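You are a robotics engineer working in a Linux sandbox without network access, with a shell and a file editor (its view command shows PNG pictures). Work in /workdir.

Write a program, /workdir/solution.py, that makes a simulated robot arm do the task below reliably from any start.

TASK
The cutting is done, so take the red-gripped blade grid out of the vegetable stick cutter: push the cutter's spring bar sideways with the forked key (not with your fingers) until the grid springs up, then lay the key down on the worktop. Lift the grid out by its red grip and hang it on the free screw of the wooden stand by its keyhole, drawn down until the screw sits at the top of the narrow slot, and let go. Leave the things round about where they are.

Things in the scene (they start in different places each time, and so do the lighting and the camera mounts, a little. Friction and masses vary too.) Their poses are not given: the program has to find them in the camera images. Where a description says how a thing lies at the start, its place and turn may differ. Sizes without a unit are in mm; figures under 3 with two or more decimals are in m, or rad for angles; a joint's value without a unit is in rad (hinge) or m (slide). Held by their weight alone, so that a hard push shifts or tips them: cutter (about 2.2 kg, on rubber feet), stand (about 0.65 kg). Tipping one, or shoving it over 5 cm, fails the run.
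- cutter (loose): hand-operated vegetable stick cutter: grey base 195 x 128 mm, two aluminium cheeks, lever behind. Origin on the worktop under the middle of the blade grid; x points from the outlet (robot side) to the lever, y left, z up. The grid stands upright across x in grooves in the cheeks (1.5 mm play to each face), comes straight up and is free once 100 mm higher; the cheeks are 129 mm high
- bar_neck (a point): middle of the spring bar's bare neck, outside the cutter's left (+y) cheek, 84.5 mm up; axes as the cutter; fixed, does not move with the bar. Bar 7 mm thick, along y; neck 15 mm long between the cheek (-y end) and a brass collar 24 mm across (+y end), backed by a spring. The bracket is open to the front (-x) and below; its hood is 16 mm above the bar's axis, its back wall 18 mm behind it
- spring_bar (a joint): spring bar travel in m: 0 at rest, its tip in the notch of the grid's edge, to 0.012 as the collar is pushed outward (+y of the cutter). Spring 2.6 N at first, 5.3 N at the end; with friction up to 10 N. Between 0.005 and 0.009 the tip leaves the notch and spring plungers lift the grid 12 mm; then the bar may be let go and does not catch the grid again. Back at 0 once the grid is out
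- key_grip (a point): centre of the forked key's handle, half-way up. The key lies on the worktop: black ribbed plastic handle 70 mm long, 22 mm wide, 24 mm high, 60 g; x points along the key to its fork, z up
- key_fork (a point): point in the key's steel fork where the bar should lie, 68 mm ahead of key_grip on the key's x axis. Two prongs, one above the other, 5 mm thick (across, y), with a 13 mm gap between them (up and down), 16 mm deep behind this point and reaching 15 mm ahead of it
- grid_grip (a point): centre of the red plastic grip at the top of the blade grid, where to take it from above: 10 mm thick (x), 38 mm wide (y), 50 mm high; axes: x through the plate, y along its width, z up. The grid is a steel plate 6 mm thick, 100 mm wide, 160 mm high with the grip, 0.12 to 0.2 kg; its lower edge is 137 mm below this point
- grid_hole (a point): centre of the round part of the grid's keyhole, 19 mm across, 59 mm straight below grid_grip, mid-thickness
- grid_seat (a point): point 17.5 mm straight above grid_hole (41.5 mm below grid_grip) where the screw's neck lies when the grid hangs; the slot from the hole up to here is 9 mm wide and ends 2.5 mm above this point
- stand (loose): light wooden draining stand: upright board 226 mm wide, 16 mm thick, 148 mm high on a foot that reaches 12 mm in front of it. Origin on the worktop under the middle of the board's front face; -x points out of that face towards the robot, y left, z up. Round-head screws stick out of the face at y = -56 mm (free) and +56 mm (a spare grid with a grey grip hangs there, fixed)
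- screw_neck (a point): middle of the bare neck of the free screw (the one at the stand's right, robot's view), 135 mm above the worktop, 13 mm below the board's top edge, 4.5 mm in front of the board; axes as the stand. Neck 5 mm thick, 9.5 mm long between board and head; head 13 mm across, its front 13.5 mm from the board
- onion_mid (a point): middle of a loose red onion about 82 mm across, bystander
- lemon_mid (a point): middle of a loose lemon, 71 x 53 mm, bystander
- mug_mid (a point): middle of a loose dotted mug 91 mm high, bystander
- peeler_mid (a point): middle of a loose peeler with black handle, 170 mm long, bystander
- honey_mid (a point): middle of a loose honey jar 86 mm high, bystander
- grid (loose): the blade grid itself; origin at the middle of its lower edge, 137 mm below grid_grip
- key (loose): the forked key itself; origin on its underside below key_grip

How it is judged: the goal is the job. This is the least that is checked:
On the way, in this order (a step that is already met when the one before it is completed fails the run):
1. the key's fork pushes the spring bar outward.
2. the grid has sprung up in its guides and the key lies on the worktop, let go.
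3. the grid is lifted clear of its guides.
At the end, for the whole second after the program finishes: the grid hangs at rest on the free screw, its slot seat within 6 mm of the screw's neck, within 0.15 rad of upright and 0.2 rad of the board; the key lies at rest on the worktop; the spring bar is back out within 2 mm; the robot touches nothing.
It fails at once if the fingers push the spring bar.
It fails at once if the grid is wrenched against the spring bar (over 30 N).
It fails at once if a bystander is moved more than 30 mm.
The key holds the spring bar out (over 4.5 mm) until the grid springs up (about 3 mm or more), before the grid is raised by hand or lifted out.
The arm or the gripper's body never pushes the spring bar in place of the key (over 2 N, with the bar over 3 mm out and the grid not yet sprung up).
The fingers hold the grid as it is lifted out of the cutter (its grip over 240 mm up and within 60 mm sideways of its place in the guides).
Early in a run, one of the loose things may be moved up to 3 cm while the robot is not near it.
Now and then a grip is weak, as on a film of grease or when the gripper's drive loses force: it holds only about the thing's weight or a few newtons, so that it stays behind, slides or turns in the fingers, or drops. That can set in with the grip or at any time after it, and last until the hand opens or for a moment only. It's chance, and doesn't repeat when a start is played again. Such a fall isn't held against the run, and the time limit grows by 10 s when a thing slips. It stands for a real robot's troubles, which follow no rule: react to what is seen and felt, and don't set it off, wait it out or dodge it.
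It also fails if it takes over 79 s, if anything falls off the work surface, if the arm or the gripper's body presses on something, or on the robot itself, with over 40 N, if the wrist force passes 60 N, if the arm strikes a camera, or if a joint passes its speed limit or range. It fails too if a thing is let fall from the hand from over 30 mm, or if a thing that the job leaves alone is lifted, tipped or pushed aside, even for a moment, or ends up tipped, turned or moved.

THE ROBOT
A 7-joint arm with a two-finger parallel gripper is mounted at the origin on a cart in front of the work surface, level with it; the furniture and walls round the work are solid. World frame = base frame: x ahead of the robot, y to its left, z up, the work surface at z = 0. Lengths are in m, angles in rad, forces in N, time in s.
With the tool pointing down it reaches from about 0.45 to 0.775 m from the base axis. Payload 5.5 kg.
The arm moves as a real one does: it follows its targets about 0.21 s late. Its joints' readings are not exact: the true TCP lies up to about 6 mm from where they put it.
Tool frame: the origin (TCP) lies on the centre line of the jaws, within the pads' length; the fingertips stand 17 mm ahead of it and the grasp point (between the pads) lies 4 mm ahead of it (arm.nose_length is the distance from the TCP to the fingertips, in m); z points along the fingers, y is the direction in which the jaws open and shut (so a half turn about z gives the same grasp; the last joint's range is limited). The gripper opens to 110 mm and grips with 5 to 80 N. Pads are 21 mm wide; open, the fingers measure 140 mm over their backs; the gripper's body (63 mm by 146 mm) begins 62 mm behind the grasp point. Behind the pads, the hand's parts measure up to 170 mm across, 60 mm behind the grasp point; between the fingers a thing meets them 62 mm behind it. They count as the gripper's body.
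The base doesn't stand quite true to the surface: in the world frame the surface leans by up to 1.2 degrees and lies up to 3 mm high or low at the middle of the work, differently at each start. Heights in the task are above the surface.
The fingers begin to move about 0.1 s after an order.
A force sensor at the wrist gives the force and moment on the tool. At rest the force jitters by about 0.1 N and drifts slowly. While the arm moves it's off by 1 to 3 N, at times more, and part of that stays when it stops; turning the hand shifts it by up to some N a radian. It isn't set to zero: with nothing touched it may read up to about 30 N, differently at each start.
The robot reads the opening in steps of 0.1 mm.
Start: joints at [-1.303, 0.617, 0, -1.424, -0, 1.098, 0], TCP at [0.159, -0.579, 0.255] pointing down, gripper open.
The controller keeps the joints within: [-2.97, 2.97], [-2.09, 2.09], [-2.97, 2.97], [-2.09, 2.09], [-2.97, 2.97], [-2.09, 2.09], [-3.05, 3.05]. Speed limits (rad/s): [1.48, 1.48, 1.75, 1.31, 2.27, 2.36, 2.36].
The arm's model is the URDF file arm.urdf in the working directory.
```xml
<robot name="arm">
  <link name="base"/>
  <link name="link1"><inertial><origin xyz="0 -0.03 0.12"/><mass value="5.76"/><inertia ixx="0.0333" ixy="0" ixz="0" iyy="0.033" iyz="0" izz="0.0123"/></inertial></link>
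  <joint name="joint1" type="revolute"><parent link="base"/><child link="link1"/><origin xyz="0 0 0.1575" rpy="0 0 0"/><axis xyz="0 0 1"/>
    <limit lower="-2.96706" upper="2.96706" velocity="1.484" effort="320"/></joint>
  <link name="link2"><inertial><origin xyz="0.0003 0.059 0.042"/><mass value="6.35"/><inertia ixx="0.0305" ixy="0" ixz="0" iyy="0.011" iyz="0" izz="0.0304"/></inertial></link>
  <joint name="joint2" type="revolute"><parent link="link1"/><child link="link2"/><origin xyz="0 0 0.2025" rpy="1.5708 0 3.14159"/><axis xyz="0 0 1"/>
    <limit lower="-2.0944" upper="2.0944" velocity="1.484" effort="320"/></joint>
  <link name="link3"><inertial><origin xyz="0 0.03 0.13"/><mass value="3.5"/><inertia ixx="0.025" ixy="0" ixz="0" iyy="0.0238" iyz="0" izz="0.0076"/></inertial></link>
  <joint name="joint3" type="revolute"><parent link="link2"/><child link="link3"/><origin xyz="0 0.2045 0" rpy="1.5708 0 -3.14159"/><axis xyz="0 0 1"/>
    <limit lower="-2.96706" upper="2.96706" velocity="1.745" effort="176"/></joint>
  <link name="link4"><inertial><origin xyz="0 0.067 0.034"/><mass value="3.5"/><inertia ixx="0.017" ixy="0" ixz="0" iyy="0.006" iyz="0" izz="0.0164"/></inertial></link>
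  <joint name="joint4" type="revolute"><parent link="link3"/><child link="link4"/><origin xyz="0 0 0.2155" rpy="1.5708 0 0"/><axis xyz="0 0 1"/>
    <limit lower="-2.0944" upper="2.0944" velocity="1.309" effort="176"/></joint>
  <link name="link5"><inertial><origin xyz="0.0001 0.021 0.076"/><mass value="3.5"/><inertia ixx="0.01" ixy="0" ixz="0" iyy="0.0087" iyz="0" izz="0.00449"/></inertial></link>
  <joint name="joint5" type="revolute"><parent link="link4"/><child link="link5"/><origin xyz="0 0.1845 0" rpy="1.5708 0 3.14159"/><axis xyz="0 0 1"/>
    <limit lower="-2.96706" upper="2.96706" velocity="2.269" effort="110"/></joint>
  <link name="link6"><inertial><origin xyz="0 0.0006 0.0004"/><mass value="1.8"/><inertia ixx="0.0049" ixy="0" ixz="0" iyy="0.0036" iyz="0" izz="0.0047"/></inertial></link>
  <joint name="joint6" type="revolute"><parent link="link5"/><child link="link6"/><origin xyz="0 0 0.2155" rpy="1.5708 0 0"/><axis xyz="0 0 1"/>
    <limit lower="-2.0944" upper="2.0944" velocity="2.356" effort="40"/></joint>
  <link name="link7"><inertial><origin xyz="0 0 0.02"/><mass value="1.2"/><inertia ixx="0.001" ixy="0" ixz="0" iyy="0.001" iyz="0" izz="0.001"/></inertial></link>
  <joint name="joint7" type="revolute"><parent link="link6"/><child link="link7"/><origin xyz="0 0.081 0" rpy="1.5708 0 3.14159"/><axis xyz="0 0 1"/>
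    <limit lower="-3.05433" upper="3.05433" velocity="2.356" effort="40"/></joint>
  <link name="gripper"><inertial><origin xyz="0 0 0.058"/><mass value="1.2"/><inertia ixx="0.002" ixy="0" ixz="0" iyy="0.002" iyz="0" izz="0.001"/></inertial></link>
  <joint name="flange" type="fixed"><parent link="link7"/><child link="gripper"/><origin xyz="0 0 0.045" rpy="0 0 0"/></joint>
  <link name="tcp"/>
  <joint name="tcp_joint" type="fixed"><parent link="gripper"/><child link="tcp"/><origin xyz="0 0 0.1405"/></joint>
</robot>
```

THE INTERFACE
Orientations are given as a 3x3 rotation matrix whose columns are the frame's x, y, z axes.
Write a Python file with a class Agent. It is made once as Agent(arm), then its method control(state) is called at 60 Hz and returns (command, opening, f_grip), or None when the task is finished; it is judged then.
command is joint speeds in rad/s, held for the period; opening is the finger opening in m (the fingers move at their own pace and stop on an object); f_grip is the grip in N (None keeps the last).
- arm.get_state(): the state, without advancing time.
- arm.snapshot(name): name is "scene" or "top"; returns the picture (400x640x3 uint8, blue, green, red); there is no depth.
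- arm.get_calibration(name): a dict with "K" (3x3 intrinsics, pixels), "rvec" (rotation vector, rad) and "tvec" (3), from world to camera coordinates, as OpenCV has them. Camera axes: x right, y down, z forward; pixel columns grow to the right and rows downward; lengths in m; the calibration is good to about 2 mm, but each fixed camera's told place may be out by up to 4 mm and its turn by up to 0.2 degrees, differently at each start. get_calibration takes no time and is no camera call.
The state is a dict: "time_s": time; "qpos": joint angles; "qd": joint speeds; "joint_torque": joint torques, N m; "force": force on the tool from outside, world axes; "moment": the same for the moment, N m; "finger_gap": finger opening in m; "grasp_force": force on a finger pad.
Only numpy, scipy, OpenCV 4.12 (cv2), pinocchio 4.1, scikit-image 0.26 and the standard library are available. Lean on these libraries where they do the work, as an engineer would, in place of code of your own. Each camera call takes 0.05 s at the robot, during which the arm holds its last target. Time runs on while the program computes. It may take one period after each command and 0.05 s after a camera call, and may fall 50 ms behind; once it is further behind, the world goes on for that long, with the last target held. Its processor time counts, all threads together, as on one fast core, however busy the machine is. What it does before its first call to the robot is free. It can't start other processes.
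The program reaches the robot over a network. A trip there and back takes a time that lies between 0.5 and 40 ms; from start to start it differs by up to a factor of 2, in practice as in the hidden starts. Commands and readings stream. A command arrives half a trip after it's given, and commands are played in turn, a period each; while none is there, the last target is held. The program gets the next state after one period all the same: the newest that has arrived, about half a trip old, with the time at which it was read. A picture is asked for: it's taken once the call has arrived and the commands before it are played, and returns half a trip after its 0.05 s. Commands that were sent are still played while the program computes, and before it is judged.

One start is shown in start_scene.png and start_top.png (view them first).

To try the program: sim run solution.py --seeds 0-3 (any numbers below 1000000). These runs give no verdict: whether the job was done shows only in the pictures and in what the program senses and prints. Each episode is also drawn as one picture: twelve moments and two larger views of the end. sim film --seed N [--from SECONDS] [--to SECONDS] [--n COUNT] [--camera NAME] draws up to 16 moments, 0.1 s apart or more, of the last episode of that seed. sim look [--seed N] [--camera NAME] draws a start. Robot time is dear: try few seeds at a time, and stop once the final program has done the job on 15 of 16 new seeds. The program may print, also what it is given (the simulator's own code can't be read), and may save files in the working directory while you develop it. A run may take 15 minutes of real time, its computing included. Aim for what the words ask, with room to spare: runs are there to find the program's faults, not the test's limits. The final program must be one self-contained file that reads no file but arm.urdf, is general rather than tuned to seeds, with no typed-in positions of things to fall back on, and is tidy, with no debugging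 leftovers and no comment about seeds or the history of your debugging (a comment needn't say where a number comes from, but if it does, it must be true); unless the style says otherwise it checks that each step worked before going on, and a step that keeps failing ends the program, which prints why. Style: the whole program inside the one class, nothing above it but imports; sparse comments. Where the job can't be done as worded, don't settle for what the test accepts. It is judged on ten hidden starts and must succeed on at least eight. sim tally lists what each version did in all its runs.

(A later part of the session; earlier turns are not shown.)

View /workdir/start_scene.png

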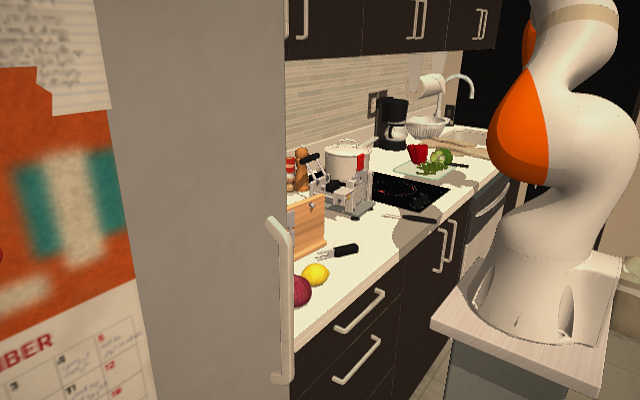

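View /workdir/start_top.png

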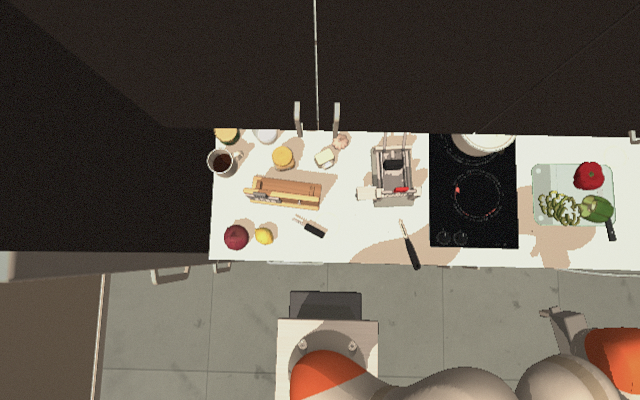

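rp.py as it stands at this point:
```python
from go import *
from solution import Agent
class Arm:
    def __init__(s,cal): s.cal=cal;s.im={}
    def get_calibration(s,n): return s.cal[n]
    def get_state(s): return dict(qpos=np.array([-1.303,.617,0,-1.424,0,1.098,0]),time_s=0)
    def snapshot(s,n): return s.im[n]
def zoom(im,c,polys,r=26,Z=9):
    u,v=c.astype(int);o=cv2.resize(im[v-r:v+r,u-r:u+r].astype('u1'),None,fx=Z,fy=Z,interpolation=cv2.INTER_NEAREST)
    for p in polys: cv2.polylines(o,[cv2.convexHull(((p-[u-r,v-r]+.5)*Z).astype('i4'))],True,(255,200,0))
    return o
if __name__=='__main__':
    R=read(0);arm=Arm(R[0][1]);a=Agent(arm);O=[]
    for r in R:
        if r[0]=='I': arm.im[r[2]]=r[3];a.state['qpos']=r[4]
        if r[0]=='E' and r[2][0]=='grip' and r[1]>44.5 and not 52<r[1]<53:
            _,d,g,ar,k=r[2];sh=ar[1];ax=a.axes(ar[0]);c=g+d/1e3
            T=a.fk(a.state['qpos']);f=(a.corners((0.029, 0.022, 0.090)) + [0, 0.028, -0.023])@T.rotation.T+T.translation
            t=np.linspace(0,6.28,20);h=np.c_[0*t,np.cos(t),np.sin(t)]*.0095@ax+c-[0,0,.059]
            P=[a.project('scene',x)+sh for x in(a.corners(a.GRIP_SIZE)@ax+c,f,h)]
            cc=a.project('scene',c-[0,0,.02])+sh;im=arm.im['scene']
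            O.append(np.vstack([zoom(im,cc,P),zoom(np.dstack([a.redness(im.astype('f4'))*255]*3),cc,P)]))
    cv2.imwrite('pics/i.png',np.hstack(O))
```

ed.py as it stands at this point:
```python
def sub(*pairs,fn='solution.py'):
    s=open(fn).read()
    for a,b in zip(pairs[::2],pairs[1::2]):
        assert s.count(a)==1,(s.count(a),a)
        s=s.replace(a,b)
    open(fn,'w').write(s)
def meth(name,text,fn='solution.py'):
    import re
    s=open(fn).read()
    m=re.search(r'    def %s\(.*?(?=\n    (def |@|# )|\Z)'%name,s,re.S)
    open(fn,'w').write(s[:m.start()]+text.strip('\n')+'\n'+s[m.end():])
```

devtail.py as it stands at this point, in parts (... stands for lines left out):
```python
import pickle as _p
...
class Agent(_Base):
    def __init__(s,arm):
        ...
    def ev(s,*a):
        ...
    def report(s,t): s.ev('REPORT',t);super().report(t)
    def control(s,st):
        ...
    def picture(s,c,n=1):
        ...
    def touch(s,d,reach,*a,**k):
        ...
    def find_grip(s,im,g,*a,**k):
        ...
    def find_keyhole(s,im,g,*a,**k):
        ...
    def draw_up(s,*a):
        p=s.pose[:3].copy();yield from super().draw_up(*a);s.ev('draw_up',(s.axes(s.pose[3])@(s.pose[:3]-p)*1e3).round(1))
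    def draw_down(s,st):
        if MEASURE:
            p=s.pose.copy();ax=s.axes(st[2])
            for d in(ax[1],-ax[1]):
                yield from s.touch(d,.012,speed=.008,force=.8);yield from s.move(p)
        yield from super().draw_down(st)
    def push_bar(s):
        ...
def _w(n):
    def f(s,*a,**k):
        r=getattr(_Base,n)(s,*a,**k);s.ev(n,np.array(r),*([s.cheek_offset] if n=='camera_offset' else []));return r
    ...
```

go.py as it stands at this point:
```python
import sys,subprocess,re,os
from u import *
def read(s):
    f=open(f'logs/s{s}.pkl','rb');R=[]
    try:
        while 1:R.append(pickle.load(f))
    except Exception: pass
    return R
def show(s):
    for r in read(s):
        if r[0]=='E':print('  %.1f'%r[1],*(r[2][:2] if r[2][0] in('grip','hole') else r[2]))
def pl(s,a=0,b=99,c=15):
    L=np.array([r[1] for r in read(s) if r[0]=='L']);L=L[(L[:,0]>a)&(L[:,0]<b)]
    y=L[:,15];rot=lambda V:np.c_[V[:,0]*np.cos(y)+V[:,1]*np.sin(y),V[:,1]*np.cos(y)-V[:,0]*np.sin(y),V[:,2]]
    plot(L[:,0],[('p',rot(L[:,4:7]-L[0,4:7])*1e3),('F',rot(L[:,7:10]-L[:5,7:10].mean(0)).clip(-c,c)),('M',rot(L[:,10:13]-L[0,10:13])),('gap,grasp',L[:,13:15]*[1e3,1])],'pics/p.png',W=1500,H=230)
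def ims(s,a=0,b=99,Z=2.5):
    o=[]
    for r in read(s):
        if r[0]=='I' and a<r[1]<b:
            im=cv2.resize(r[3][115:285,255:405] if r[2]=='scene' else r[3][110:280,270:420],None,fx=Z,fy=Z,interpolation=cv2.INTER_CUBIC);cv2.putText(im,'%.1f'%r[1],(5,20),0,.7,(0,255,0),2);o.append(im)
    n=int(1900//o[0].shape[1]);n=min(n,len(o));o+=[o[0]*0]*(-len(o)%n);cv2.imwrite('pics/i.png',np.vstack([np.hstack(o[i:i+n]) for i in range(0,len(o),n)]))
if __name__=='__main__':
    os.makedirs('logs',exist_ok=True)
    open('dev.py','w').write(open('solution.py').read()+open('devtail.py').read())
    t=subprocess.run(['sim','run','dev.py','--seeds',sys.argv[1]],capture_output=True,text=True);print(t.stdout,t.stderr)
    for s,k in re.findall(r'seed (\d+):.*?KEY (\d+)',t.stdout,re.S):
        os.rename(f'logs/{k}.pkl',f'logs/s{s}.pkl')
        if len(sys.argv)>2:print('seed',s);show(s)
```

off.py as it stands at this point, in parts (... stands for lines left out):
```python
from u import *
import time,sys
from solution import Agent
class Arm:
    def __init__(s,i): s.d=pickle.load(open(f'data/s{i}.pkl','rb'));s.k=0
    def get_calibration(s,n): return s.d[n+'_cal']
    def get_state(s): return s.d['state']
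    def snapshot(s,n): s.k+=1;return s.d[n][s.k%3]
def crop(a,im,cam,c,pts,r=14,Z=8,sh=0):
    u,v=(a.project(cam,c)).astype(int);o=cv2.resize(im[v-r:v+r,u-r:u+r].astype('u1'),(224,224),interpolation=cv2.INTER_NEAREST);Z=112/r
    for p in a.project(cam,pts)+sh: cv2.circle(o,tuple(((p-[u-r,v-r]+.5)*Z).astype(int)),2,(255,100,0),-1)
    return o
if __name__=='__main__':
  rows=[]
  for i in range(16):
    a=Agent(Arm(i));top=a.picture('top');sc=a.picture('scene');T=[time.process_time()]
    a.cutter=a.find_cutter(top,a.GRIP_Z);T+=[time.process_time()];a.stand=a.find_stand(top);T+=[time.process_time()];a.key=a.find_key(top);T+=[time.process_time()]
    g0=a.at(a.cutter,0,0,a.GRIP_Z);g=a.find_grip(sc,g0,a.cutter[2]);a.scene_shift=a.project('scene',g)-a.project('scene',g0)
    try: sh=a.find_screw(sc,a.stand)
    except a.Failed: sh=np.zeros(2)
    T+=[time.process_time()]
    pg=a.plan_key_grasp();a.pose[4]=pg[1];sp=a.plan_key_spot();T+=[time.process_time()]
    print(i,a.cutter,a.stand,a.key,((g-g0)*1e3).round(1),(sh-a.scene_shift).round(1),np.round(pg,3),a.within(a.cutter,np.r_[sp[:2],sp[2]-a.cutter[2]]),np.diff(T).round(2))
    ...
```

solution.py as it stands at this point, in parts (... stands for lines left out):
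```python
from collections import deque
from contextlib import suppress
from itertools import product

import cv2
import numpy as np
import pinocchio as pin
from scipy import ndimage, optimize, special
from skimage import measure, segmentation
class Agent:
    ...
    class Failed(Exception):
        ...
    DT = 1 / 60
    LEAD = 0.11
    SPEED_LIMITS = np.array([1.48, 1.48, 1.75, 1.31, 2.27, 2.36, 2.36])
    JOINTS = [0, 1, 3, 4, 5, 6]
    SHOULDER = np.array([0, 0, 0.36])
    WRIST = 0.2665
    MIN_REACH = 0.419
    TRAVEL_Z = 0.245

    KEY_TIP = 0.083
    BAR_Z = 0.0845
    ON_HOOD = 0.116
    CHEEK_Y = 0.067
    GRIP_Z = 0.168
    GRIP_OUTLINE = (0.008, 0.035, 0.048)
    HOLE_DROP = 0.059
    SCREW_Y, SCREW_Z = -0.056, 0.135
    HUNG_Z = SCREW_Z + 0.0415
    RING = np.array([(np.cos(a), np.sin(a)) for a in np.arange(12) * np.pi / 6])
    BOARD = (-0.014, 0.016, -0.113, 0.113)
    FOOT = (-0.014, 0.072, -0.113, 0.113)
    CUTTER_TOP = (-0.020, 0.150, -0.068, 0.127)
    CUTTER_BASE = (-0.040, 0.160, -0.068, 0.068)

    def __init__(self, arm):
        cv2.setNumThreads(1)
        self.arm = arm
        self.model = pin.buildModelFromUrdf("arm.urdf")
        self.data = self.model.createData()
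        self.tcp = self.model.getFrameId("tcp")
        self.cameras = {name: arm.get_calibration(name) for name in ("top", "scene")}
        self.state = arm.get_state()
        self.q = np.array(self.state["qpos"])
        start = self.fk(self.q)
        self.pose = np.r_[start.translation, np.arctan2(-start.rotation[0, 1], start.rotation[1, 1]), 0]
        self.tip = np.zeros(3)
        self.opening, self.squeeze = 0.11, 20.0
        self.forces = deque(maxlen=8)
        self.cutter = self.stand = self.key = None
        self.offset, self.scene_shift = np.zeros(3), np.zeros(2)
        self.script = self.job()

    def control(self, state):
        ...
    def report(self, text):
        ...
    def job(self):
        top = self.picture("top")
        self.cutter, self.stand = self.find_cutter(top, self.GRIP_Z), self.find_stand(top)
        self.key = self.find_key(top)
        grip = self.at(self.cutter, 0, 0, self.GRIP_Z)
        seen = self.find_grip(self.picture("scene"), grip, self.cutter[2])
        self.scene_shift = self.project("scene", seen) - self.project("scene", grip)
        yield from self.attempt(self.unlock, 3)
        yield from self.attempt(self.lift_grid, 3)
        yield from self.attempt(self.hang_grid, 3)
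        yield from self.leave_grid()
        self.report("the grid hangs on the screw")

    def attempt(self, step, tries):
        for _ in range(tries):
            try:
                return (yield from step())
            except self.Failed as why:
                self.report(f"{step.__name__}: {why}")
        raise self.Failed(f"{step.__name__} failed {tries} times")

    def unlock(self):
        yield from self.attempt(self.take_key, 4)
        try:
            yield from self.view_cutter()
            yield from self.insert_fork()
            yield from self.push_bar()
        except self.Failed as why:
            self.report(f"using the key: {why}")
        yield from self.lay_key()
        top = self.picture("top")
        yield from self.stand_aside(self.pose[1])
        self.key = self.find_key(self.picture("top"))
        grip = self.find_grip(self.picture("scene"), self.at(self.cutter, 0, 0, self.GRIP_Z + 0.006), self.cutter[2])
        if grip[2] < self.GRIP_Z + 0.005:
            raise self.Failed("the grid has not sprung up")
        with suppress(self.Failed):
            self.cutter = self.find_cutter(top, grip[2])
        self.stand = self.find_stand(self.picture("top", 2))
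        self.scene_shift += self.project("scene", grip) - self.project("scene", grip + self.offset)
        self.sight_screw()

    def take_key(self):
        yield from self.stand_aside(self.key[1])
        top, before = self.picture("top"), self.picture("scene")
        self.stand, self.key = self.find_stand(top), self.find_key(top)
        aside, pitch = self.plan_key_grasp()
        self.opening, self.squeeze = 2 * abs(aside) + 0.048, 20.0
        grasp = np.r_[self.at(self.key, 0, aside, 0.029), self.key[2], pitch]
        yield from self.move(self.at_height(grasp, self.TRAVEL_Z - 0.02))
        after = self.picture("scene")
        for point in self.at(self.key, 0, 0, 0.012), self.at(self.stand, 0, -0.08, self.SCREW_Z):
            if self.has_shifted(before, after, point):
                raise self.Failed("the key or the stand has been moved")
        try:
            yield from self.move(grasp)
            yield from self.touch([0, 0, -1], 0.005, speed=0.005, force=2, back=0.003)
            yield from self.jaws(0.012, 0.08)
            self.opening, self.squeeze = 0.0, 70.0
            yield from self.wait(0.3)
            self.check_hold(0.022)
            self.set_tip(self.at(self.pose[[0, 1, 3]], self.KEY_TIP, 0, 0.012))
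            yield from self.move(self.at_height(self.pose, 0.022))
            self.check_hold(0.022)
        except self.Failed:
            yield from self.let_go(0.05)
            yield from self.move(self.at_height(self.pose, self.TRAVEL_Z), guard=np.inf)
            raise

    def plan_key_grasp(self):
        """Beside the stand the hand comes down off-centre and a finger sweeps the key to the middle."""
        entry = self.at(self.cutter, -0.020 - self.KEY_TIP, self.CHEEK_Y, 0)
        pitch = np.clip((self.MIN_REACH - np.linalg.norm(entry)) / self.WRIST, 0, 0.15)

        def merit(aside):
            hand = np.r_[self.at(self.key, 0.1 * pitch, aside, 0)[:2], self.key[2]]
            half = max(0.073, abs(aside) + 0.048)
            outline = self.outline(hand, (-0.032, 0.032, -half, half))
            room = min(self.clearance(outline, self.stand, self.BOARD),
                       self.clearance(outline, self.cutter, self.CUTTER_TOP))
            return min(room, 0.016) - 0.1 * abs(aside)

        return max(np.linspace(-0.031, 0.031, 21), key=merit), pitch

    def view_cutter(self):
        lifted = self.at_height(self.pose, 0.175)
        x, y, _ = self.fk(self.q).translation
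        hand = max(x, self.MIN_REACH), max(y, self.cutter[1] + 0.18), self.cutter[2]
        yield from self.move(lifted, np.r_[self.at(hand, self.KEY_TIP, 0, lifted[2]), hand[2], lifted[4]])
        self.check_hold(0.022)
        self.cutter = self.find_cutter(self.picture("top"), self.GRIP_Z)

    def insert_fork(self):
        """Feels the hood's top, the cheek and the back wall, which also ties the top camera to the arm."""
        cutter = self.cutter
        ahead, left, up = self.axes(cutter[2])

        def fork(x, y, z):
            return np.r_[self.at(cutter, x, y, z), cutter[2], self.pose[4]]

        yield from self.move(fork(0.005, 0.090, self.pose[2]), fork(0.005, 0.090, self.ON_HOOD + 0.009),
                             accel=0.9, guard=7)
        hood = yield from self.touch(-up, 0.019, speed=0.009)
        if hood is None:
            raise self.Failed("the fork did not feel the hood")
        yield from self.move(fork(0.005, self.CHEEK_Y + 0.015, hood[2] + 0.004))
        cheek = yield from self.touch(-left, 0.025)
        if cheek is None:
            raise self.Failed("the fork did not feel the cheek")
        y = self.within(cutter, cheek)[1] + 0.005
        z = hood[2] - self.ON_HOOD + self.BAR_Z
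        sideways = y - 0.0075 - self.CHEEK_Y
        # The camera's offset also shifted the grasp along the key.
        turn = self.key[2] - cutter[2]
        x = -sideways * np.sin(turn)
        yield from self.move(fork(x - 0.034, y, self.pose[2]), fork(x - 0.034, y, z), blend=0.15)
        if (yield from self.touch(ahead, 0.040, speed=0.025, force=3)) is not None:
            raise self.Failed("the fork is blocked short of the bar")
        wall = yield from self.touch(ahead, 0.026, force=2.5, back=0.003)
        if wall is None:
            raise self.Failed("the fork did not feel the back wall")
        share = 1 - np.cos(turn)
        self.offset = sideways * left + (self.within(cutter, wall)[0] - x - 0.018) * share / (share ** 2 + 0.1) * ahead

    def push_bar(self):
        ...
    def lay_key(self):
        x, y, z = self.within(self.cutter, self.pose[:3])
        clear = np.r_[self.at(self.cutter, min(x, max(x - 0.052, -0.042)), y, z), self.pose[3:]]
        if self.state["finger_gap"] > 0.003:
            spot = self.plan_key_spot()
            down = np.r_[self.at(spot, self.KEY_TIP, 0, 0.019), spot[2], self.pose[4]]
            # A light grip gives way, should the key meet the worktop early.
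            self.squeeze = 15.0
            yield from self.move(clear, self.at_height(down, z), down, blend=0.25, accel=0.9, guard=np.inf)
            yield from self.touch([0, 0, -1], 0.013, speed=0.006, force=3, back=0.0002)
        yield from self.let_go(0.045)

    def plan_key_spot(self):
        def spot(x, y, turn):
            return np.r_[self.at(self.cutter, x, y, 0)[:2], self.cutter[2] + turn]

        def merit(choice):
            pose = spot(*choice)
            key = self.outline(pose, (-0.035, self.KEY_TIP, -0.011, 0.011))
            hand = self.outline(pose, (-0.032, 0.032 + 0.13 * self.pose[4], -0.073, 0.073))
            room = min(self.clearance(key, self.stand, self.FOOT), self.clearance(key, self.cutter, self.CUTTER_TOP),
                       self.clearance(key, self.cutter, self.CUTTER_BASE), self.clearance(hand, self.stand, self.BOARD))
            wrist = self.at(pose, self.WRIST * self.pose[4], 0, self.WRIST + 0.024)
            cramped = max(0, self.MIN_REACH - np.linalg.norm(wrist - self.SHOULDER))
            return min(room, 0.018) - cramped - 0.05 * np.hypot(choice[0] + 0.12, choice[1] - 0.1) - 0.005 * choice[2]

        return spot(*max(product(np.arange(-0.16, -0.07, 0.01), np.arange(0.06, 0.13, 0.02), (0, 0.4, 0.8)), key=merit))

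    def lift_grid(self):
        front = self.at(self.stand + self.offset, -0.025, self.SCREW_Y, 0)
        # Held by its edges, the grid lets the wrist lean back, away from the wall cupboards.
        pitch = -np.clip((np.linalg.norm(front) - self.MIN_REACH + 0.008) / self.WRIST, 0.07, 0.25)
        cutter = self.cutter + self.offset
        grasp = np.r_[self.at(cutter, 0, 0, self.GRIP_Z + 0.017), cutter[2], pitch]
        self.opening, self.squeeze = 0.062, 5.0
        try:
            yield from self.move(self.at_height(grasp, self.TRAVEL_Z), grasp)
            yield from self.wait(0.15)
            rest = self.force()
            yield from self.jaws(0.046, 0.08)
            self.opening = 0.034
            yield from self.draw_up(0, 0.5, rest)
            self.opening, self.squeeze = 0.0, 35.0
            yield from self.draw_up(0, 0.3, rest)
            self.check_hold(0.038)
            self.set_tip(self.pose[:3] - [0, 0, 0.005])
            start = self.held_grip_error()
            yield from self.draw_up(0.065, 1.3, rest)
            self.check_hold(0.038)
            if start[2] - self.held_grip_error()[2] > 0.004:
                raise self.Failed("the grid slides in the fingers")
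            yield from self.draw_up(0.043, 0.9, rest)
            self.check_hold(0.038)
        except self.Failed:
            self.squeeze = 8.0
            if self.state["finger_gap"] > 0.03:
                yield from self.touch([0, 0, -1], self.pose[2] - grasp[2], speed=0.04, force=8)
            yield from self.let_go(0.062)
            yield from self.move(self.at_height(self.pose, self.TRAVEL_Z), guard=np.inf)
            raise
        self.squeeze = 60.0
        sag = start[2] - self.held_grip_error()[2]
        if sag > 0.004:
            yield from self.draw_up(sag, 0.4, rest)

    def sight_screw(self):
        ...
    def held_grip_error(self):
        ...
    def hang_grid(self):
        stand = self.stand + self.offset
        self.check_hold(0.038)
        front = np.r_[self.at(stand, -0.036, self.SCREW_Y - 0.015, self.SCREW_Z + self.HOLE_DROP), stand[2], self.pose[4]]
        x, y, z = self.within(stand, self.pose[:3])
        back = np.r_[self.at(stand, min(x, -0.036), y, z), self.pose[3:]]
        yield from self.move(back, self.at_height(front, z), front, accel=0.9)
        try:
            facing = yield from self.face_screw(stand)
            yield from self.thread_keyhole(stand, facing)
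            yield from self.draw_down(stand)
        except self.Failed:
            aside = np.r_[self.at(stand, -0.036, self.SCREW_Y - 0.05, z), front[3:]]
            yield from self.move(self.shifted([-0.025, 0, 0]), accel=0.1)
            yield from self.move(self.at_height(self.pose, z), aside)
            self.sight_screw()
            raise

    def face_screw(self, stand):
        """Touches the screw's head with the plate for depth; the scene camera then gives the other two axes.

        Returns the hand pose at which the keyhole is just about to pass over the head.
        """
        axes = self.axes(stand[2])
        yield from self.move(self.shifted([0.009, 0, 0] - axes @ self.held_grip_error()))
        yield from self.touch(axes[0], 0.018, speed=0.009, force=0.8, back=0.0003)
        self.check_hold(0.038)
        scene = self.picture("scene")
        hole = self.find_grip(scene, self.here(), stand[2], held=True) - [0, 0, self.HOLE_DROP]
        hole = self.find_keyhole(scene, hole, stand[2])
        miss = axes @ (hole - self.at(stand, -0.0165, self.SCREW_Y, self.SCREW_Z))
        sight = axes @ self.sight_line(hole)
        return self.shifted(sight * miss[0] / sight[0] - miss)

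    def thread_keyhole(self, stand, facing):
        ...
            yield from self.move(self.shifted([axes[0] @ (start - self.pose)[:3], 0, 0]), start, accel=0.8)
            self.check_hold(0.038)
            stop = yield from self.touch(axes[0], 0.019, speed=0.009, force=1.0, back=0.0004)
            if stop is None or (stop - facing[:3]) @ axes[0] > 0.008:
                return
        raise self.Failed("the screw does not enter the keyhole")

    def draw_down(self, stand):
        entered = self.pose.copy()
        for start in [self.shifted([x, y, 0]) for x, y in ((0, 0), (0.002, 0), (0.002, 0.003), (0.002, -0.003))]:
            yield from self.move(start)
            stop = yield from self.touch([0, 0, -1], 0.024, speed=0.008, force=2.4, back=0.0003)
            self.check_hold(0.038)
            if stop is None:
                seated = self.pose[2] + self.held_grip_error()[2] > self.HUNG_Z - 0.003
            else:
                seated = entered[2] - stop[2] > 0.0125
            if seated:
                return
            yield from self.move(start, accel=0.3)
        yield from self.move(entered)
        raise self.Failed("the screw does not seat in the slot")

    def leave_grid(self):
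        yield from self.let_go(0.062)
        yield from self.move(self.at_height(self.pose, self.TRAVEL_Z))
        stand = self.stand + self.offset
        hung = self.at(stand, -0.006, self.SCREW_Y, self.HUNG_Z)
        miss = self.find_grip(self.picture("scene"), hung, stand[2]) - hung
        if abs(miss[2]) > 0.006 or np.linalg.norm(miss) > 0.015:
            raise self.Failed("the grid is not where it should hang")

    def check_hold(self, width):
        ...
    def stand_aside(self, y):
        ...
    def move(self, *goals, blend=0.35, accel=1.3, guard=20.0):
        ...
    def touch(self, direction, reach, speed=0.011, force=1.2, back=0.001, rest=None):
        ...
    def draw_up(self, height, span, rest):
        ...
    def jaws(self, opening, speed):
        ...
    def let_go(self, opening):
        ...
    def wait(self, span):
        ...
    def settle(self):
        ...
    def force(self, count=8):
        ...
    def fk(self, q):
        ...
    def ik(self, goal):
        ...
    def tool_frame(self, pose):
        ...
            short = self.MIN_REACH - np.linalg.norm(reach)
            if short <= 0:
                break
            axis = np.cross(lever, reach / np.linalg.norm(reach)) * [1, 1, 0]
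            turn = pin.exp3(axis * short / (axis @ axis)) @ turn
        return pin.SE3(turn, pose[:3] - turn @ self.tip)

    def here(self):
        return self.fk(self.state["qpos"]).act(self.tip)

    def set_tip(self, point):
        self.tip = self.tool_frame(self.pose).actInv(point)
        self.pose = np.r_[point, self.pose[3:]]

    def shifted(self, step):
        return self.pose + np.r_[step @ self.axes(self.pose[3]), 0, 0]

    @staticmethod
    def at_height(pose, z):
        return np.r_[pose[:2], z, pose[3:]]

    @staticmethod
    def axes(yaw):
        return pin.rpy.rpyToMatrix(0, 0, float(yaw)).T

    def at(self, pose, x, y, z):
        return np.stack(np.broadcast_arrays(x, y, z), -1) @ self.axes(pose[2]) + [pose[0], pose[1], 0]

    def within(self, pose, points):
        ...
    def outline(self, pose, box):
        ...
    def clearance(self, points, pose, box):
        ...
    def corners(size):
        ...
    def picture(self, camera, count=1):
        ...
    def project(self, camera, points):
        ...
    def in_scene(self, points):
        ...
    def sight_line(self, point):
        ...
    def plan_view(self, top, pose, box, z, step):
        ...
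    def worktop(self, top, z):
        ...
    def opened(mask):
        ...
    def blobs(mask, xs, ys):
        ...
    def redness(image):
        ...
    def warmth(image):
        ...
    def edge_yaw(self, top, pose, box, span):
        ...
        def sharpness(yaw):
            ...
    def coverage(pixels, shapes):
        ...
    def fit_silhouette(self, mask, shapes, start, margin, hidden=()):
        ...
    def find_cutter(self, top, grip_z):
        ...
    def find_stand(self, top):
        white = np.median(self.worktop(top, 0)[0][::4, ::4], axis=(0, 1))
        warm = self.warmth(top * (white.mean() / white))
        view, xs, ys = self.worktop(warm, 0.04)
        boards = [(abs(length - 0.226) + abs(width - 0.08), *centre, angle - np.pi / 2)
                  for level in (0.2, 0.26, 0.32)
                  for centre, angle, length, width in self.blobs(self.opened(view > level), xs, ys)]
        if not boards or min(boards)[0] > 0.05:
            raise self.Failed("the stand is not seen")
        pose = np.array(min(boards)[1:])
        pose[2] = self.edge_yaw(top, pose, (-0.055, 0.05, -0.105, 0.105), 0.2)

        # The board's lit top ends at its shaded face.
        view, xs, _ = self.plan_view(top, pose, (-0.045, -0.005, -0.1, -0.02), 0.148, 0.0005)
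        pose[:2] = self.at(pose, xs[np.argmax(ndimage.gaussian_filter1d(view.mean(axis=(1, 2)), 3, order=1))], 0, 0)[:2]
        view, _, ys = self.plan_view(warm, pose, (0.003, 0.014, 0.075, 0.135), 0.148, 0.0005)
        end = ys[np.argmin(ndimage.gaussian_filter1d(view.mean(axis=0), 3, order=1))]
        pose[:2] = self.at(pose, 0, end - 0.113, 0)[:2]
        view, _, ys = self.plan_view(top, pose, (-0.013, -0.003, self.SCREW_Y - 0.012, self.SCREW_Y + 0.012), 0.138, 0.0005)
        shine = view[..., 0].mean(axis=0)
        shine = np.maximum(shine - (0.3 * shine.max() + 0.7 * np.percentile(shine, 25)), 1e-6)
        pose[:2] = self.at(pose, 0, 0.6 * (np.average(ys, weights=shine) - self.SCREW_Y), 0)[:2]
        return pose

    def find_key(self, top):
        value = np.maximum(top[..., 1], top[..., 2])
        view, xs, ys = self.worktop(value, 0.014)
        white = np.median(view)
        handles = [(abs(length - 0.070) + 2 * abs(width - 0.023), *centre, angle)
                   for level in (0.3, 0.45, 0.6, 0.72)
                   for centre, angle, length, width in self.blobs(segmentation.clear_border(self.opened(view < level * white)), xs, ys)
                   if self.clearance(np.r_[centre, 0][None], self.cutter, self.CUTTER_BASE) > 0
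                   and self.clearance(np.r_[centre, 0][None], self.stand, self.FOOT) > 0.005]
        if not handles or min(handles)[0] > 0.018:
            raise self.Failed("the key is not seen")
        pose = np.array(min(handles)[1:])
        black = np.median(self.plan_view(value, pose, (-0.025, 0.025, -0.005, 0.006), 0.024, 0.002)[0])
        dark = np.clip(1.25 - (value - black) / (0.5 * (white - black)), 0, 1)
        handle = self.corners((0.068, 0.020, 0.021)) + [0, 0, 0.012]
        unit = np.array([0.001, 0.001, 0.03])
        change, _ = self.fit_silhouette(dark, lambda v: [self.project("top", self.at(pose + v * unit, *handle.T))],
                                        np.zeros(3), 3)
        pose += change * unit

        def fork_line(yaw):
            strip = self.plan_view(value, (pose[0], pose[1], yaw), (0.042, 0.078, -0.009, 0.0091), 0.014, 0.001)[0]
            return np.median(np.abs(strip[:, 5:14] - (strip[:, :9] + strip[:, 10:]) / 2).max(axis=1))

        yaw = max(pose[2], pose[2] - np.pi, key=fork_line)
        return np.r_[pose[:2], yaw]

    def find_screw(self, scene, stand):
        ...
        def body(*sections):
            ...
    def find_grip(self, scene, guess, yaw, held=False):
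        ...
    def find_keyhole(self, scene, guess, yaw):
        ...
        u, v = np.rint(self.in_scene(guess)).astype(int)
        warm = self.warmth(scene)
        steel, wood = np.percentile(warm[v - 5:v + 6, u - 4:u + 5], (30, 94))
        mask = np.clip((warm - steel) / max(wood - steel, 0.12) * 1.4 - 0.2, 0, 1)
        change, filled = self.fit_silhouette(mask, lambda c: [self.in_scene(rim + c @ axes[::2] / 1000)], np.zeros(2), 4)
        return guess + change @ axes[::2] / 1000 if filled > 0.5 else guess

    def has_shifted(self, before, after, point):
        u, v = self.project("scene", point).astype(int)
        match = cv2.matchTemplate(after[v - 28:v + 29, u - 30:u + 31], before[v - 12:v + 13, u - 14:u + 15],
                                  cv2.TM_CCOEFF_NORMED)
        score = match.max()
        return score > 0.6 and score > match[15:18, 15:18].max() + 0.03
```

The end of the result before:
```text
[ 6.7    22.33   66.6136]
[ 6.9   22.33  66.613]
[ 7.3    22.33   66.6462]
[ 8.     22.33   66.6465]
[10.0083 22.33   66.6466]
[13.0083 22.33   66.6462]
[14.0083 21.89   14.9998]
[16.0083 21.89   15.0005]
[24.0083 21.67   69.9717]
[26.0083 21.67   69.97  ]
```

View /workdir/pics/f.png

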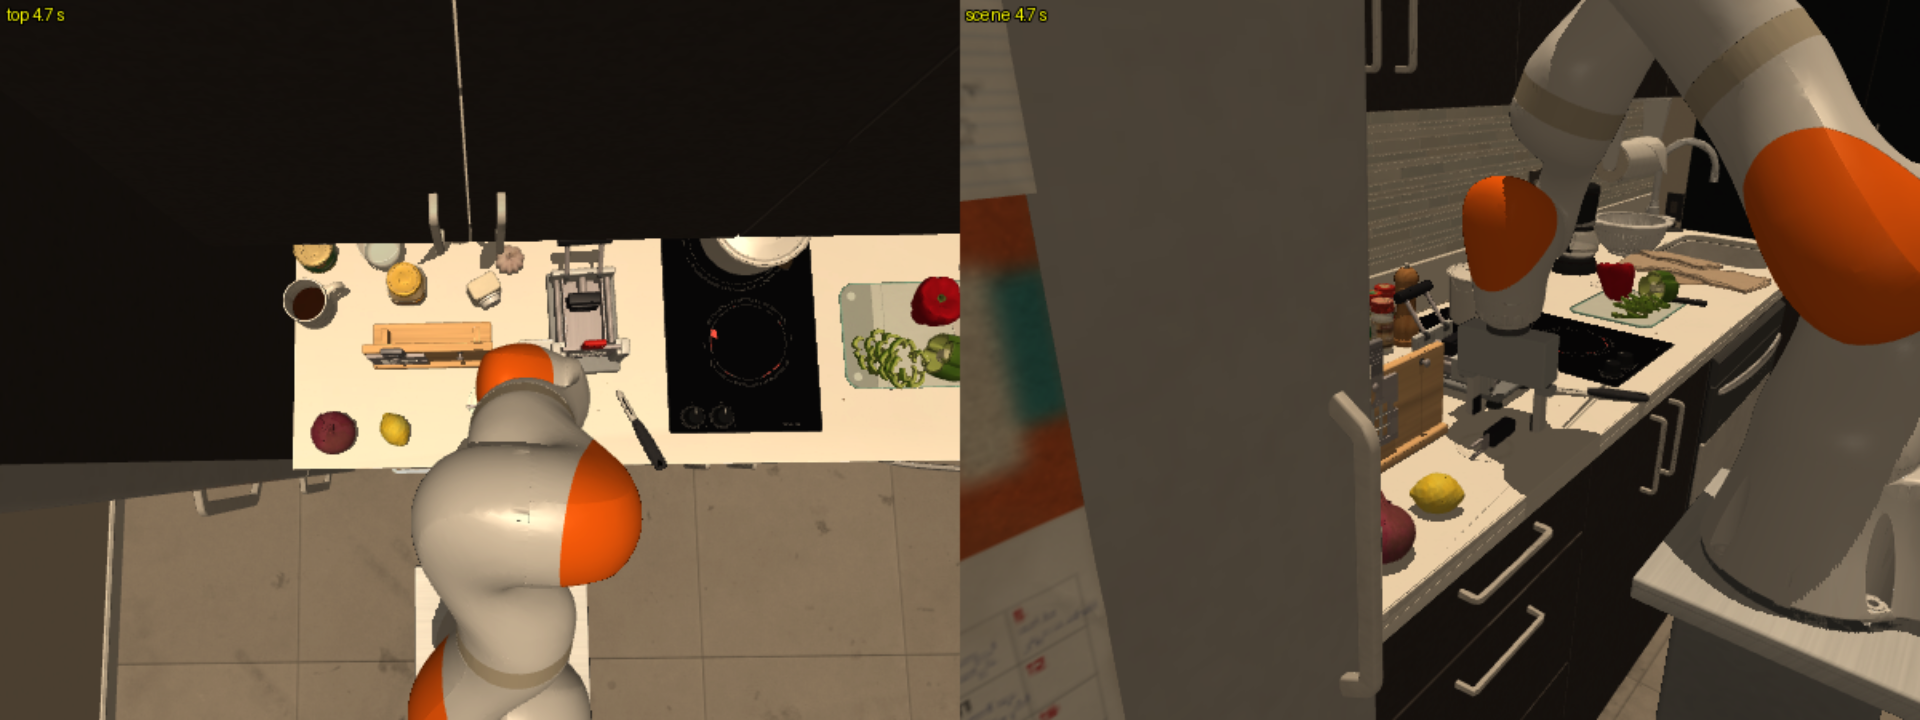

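```bash
cd /workdir; python3 -c "
from rp import *
R=read(1);I=[r for r in R if r[0]=='I' and r[2]=='scene'][:3];a=Agent(Arm(R[0][1]))
c=a.project('scene',np.array([.429,.0727,.012]));print([r[1] for r in I])
cv2.imwrite('pics/i.png',np.hstack([zoom(r[3],c,[],40,6) for r in I]))
"; sim film --seed 1 --from 2 --to 5.3 --n 12 --camera scene; ls -t pics | head -1
```

```bash
cd /workdir; python3 -c "
import cv2,numpy as np,glob,os
a=cv2.imread(max(glob.glob('pics/part*'),key=os.path.getmtime))
o=[cv2.resize(a[r*225+100:r*225+180,c*300+130:c*300+210],(240,240),interpolation=cv2.INTER_CUBIC) for r in range(3) for c in range(4)]
cv2.imwrite('pics/f.png',np.vstack([cv2.imread('pics/i.png'),np.hstack(o[:6]),np.hstack(o[6:])]))"
```

View /workdir/pics/f.png

```text
[0.0, 2.15, 3.4667]
picture: /workdir/pics/part_1_1.png
part_1_1.png
```

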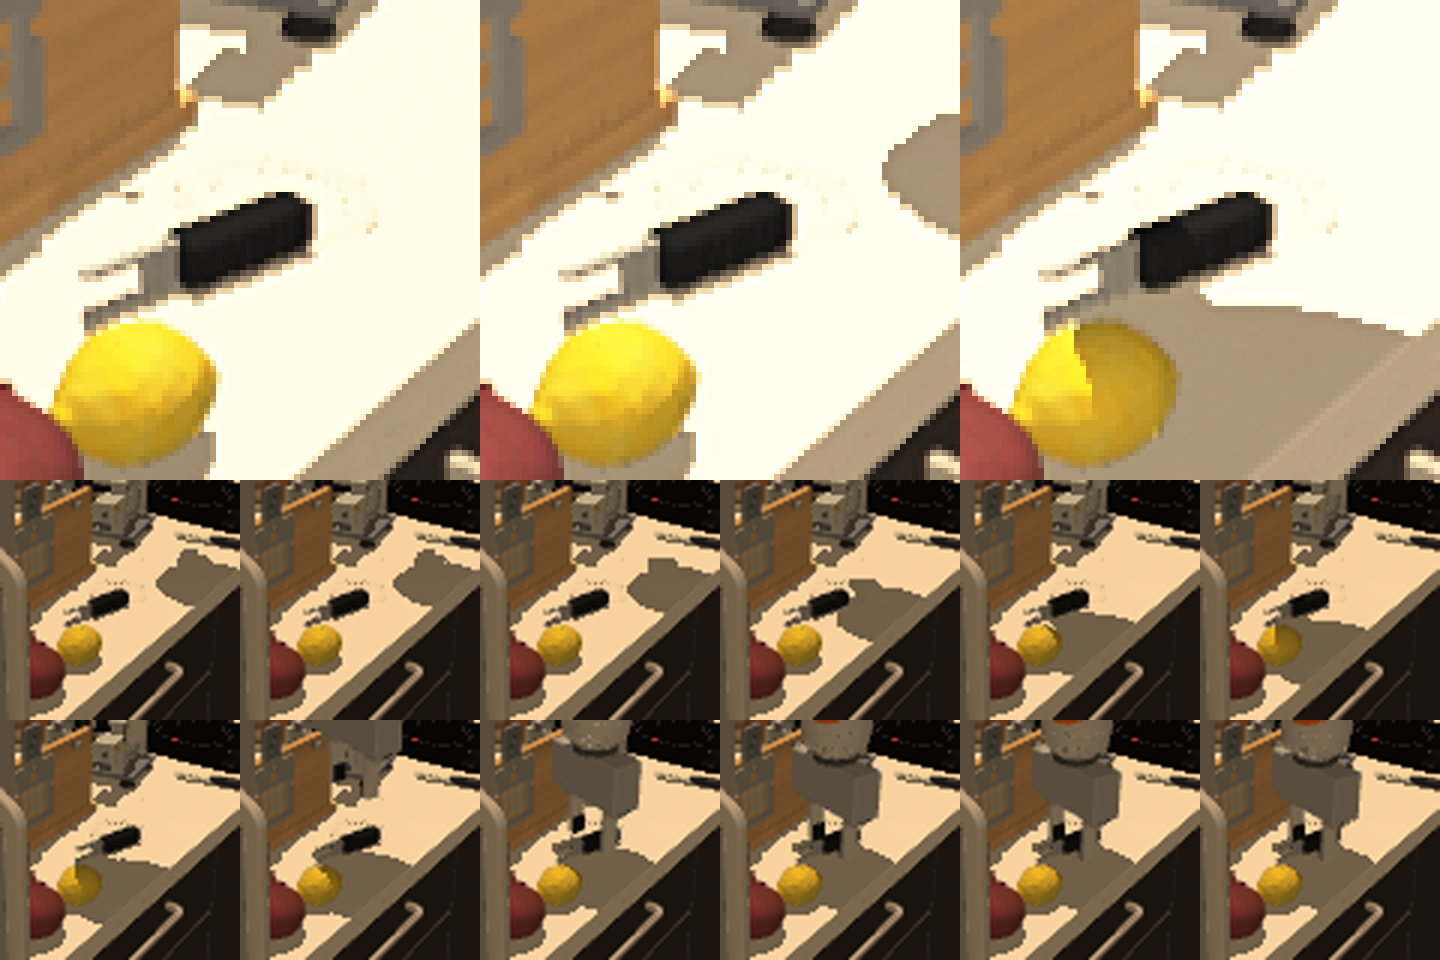

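```bash
cd /workdir; python3 - <<'E'
from ed import *
s=open('solution.py').read()
a=s.index('    BOARD =');b=s.index('\n    def __init__')
s=s[:a]+'''    # Blocks standing on the worktop: x from, x to, y from, y to, height.
    STAND = np.array([[-12, 72, -113, 113, 18], [0, 16, -113, 113, 148],
                      [-14, 0, -63, -49, 142], [-14, 0, 5, 107, 203]]) / 1000
    CUTTER = np.array([[-42, 160, -66, 66, 30], [-15, 150, -68, 68, 145],
                       [-19, 22, 60, 127, 105], [-6, 6, -20, 20, 205]]) / 1000
'''+s[b:]
open('solution.py','w').write(s)
meth('unlock','''
    def unlock(self):
        yield from self.attempt(self.take_key, 4)
        try:
            yield from self.attempt(self.approach_cutter, 2)
            yield from self.insert_fork()
            yield from self.push_bar()
        except self.Failed as why:
            self.report(f"using the key: {why}")
        yield from self.lay_key()
        top = self.picture("top")
        yield from self.stand_aside(self.pose[1])
        self.key = self.find_key(self.picture("top"))
        grip = self.find_grip(self.picture("scene"), self.at(self.cutter, 0, 0, self.GRIP_Z + 0.006), self.cutter[2])
        if grip[2] < self.GRIP_Z + 0.005:
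            raise self.Failed("the grid has not sprung up")
        with suppress(self.Failed):
            self.cutter = self.find_cutter(top, grip[2])
        self.scene_shift += self.project("scene", grip) - self.project("scene", grip + self.offset)
''')
sub('''        yield from self.attempt(self.lift_grid, 3)''','''        self.stand = self.find_stand(self.picture("top", 2))
        self.sight_screw()
        yield from self.attempt(self.lift_grid, 3)''')
meth('take_key','''
    def take_key(self):
        yield from self.stand_aside(self.key[1])
        top, before = self.picture("top"), self.picture("scene")
        self.stand, self.key = self.find_stand(top), self.find_key(top)
        with suppress(self.Failed):
            self.cutter = self.find_cutter(top, self.GRIP_Z)
        grasp, self.opening, room, usable = self.plan_key_grasp()
        self.squeeze = 20.0
        try:
            yield from self.move(self.at_height(grasp, self.TRAVEL_Z - 0.01), self.at_height(grasp, 0.115))
            self.check_unmoved("scene", before, self.at(self.stand, 0, -0.113, 0.02))
            yield from self.move(grasp, accel=0.6 if room > 0.012 else 0.06, guard=5)
            yield from self.touch([0, 0, -1], 0.005, speed=0.005, force=2, back=0.003)
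            self.check_unmoved("scene", before, self.at(self.key, 0, 0, 0.012))
            yield from self.jaws(0.012, 0.08)
            self.opening, self.squeeze = 0.0, 70.0
            yield from self.wait(0.3)
            self.check_hold(0.022)
            aside = self.within(self.key, self.pose[:3])[1]
            self.set_tip(self.at(self.key, self.KEY_TIP, aside, 0.012))
            yield from self.move(self.at_height(self.pose, 0.035))
            self.check_hold(0.022)
        except self.Failed:
            yield from self.let_go(0.05)
            yield from self.move(self.at_height(self.pose, self.TRAVEL_Z), guard=np.inf)
            raise
        if not usable:
            yield from self.attempt(self.approach_cutter, 2)
            yield from self.lay_key()
            self.key = self.pose[[0, 1, 3]]
            raise self.Failed("the key was hemmed in and has been laid in the open")
''')
sub('''        with suppress(self.Failed):
            self.cutter = self.find_cutter(top, self.GRIP_Z)
        grasp,''','        grasp,',
'''            self.check_unmoved("scene", before, self.at(self.stand, 0, -0.113, 0.02))
''','''            self.check_unmoved("scene", before, self.at(self.stand, 0, -0.113, 0.02), self.at(self.key, 0, 0, 0.012))
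''','''            self.check_unmoved("scene", before, self.at(self.key, 0, 0, 0.012))
            yield from self.jaws''','            yield from self.jaws')
meth('plan_key_grasp','''
    def plan_key_grasp(self):
        """Where room is short the hand comes down off-centre, and a finger sweeps the key to the middle."""
        entry = np.linalg.norm(self.at(self.cutter, -0.010 - self.KEY_TIP, self.CHEEK_Y, 0))
        plans = []
        for along, aside, pitch in product((0, -0.01, 0.01, -0.02, 0.02), (0, 0.011, 0.022, 0.033, -0.016, -0.033),
                                           (0, 0.05, 0.1, 0.15, -0.1, 0.3, -0.3, 0.5, -0.5)):
            grasp = np.r_[self.at(self.key, along, aside, 0.029 + 0.006 * abs(pitch)), self.key[2], pitch]
            tool, opening = self.tool_frame(grasp), 2 * abs(aside) + 0.044
            room = self.room(self.hand_points(tool, opening))
            # At the cutter, the hand must clear the red grip and the wrist must be within reach.
            cramped = max(0, self.MIN_REACH - entry - along - self.WRIST * pitch)
            usable = abs(along) < 0.015 and abs(pitch) < 0.2 and along + 0.11 * pitch < 0.017 and cramped < 0.02
            cost = (0.03 * abs(aside) + 0.06 * abs(along) + 0.005 * abs(pitch) + 0.03 * self.strain(grasp)
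                    + (0.15 * cramped if usable else 0.004))
            plans.append((min(room, 0.018) - cost, grasp, opening, room, usable))
        return max(plans, key=lambda plan: plan[0])[1:]
''')
meth('view_cutter','''
    def approach_cutter(self):
        lifted = self.at_height(self.pose, 0.175)
        x, y, _ = self.fk(self.q).translation
        hand = max(x, self.MIN_REACH), max(y, self.cutter[1] + 0.19), self.cutter[2]
        yield from self.move(lifted, np.r_[self.at(hand, self.KEY_TIP, 0, lifted[2]), hand[2], lifted[4]])
        self.check_hold(0.022)
        top = self.picture("top")
        self.cutter = self.find_cutter(top, self.GRIP_Z)
        yield from self.move(np.r_[self.at(self.cutter, -0.040, 0.100, 0.160), self.cutter[2], lifted[4]], guard=8)
        self.check_unmoved("top", top, self.at(self.cutter, 0.1, 0, 0.09))
        self.check_hold(0.022)
''')
sub('''fork(0.005, 0.090, self.pose[2]), fork(0.005, 0.090, self.ON_HOOD + 0.009),
                             accel=0.9, guard=7)''','''fork(0.005, 0.090, self.ON_HOOD + 0.008), accel=0.7, guard=4)''','ON_HOOD = 0.116','ON_HOOD = 0.117')
meth('plan_key_spot','''
    def plan_key_spot(self):
        """The hand pose that lays the key down in front of the cutter's bracket with the most room."""
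        plans = []
        for x, y, turn in product(np.arange(-0.16, -0.07, 0.01), np.arange(0.06, 0.13, 0.02), (0, 0.4, 0.8)):
            key = np.r_[self.at(self.cutter, x, y, 0)[:2], self.cutter[2] + turn]
            pose = np.r_[self.at(key, self.KEY_TIP, 0, 0.019), key[2], self.pose[4]]
            outline = self.at(key, *self.lattice((-0.035, self.KEY_TIP), (-0.011, 0.011), (0, 0)).T)
            room = self.room(np.vstack([outline, self.hand_points(self.tool_frame(pose), 0.045)]))
            cost = 0.2 * self.strain(pose) + 0.05 * np.hypot(x + 0.12, y - 0.1) + 0.005 * turn
            plans.append((min(room, 0.018) - cost, pose))
        return max(plans, key=lambda plan: plan[0])[1]
''')
sub('''            spot = self.plan_key_spot()
            down = np.r_[self.at(spot, self.KEY_TIP, 0, 0.019), spot[2], self.pose[4]]
''','''            down = self.plan_key_spot()
''')
meth('outline','''
    def hand_points(self, tool, opening):
        slides, backs = opening / 2 + 0.030, opening / 2 + 0.015
        points = np.vstack([self.lattice((-0.032, 0.032), (-0.073, 0.073), (-0.131, -0.058)),
                            self.lattice((-0.018, 0.018), (-slides, slides), (-0.056, -0.056)),
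                            self.lattice((-0.011, 0.011), (-backs, backs), (-0.02, 0.017))])
        return points @ tool.rotation.T + tool.translation
''')
meth('clearance','''
    def room(self, points):
        """The least distance from the points to the stand and the cutter; negative inside them."""
        least = np.inf
        for pose, blocks in (self.stand, self.STAND), (self.cutter, self.CUTTER):
            x, y, z = self.within(pose, np.atleast_2d(points)).T[..., None]
            x0, x1, y0, y1, height = blocks.T
            out = np.array([np.maximum(x0 - x, x - x1), np.maximum(y0 - y, y - y1), z - height])
            least = min(least, np.min(np.linalg.norm(np.maximum(out, 0), axis=0) + np.minimum(out.max(axis=0), 0)))
        return least

    @staticmethod
    @cache
    def lattice(*spans):
        return np.array(list(product(*(np.linspace(a, b, int(np.ceil((b - a) / 0.02)) + 1) for a, b in spans))))
''')
sub('from itertools','from functools import cache\nfrom itertools',
'''    def here(self):''','''    def strain(self, pose):
        upright = pin.rpy.rpyToMatrix(0, pose[4], pose[3])[:, 2]
        return np.linalg.norm(self.tool_frame(pose).rotation[:, 2] + upright)

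    def here(self):''',
'''                   if self.clearance(np.r_[centre, 0][None], self.cutter, self.CUTTER_BASE) > 0
                   and self.clearance(np.r_[centre, 0][None], self.stand, self.FOOT) > 0.005]''','''                   if self.room(np.r_[centre, 0]) > 0.003]''',
"white = np.median(self.worktop(top, 0)[0][::4, ::4], axis=(0, 1))","white = self.worktop_colour(top)",
"white = np.median(view)","white = self.worktop_colour(top)[1:].max()",
'''    @staticmethod
    def opened''','''    def worktop_colour(self, top):
        colours = self.worktop(top, 0)[0][::4, ::4].reshape(-1, 3)
        whiteness = colours.min(axis=1)
        return np.median(colours[whiteness >= np.percentile(whiteness, 70)], axis=0)

    @staticmethod
    def opened''',
'''        return self.shifted(sight * miss[0] / sight[0] - miss)''','''        along_sight = sight * miss[0] / sight[0]
        self.hung = self.at(stand, -0.005, self.SCREW_Y, self.SCREW_Z + 0.0415) + along_sight @ axes
        return self.shifted(along_sight - miss)''',
'    HUNG_Z = SCREW_Z + 0.0415\n','','self.HUNG_Z - 0.003','self.hung[2] - 0.003',
'''        stand = self.stand + self.offset
        hung = self.at(stand, -0.006, self.SCREW_Y, self.HUNG_Z)
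        miss = self.find_grip(self.picture("scene"), hung, stand[2]) - hung''','''        miss = self.find_grip(self.picture("scene"), self.hung, self.stand[2]) - self.hung''',
'self.key = None','self.key = self.hung = None','def draw_down(self, stand)','def draw_down(self)','self.draw_down(stand)','self.draw_down()')
meth('has_shifted','''
    def check_unmoved(self, camera, before, *points):
        after = self.picture(camera)
        for u, v in self.project(camera, np.array(points)).astype(int):
            match = cv2.matchTemplate(after[v - 28:v + 29, u - 30:u + 31], before[v - 12:v + 13, u - 14:u + 15],
                                      cv2.TM_CCOEFF_NORMED)
            if match.max() > max(0.7, match[15:18, 15:18].max() + 0.05):
                raise self.Failed("something has been moved")
''')
sub('def draw_down(s,st)','def draw_down(s)','s.axes(st[2])','s.axes(s.pose[3])','draw_down(st)','draw_down()',"s.ev(n,np.array(r),*([s.cheek_offset] if n=='camera_offset' else []))","s.ev(n,r)",fn='devtail.py')
sub("a.pose[4]=pg[1];sp=a.plan_key_spot()","a.tip=np.array([-.083,0,.012]);sp=a.plan_key_spot()[[0,1,3]]","np.round(pg,3)","a.within(a.key,pg[0][:3])[:2],pg[0][4],np.round(pg[1:],3)","a.cutter,a.stand,a.key,((g-g0)*1e3).round(1),(sh-a.scene_shift).round(1),","a.stand,a.key,",fn='off.py')
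E
OMP_NUM_THREADS=1 python3 off.py
```

```text
0 [ 0.5234  0.1826 -0.2031] [ 0.4507 -0.0528  0.8109] [0. 0.] 0.0 [0.044 0.02  1.   ] [-0.037  0.1    0.   ] [0.06 0.03 0.04 0.03 0.1 ]
1 [0.5336 0.0796 0.007 ] [0.429  0.0727 1.2734] [0.    0.011] 0.0 [0.066 0.022 1.   ] [-0.037  0.1    0.   ] [0.03 0.04 0.04 0.03 0.11]
2 [ 0.5203  0.1541 -0.1406] [0.4448 0.0621 1.4655] [0.    0.033] 0.0 [0.11 0.01 1.  ] [-0.037  0.1    0.   ] [0.03 0.02 0.04 0.02 0.1 ]
3 [0.5265 0.1181 0.0099] [ 0.467  -0.0281  1.6359] [0.02  0.022] 0.1 [0.088 0.011 0.   ] [-0.037  0.1    0.   ] [0.03 0.03 0.04 0.03 0.09]
4 [ 0.5438  0.1652 -0.0237] [0.4243 0.0074 1.1756] [0. 0.] 0.0 [0.044 0.028 1.   ] [-0.037  0.1    0.   ] [0.03 0.04 0.04 0.03 0.11]
5 [ 0.5276  0.1455 -0.1118] [0.4477 0.0253 1.3875] [-0.01   0.033] 0.0 [0.11  0.018 1.   ] [-0.037  0.1    0.   ] [0.03 0.04 0.04 0.03 0.1 ]
6 [ 0.519   0.1385 -0.1194] [ 0.421  -0.0437  1.0883] [-0.02   0.022] -0.5 [0.088 0.017 0.   ] [-0.0522  0.1195  0.8   ] [0.03 0.03 0.04 0.02 0.13]
7 [ 0.5288  0.1401 -0.085 ] [ 0.4535 -0.029   1.3496] [ 0.01 -0.  ] 0.0 [0.044 0.02  1.   ] [-0.037  0.1    0.   ] [0.02 0.02 0.04 0.02 0.11]
8 [ 0.4736  0.1509 -0.091 ] [ 0.4574 -0.0915  1.1965] [-0.01   0.033] -0.1 [0.11  0.012 1.   ] [-0.037  0.1    0.   ] [0.03 0.03 0.04 0.03 0.09]
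9 [ 0.533   0.1289 -0.1832] [0.4208 0.0627 1.6696] [0.    0.011] 0.0 [0.066 0.025 1.   ] [-0.037  0.1    0.   ] [0.02 0.03 0.04 0.03 0.11]
10 [ 0.5283  0.1231 -0.0681] [0.4622 0.0446 1.5424] [-0.01   0.033] 0.0 [0.11  0.007 1.   ] [-0.037  0.1    0.   ] [0.03 0.03 0.04 0.03 0.1 ]
11 [0.4863 0.19   0.0026] [ 0.4552 -0.0607  1.232 ] [0. 0.] 0.0 [0.044 0.027 1.   ] [-0.037  0.1    0.   ] [0.03 0.02 0.03 0.02 0.09]
12 [0.5022 0.1839 0.0056] [ 0.4403 -0.0602  0.9349] [-0.02   0.022] 0.0 [0.088 0.011 0.   ] [-0.0336  0.1523  0.4   ] [0.03 0.04 0.04 0.03 0.12]
13 [0.5007 0.2334 0.1227] [ 0.4406 -0.0013  1.1368] [0. 0.] 0.0 [0.044 0.02  1.   ] [-0.037  0.1    0.   ] [0.03 0.03 0.04 0.02 0.1 ]
14 [ 0.5324  0.1518 -0.1755] [0.4543 0.0023 1.2787] [0. 0.] 0.0 [0.044 0.022 1.   ] [-0.0436  0.1123  0.4   ] [0.03 0.04 0.05 0.02 0.11]
15 [ 0.4963  0.1217 -0.0343] [ 0.4134 -0.081   0.8754] [-0.     0.011] 0.0 [0.066 0.019 1.   ] [-0.037  0.1    0.   ] [0.03 0.03 0.03 0.02 0.1 ]
```

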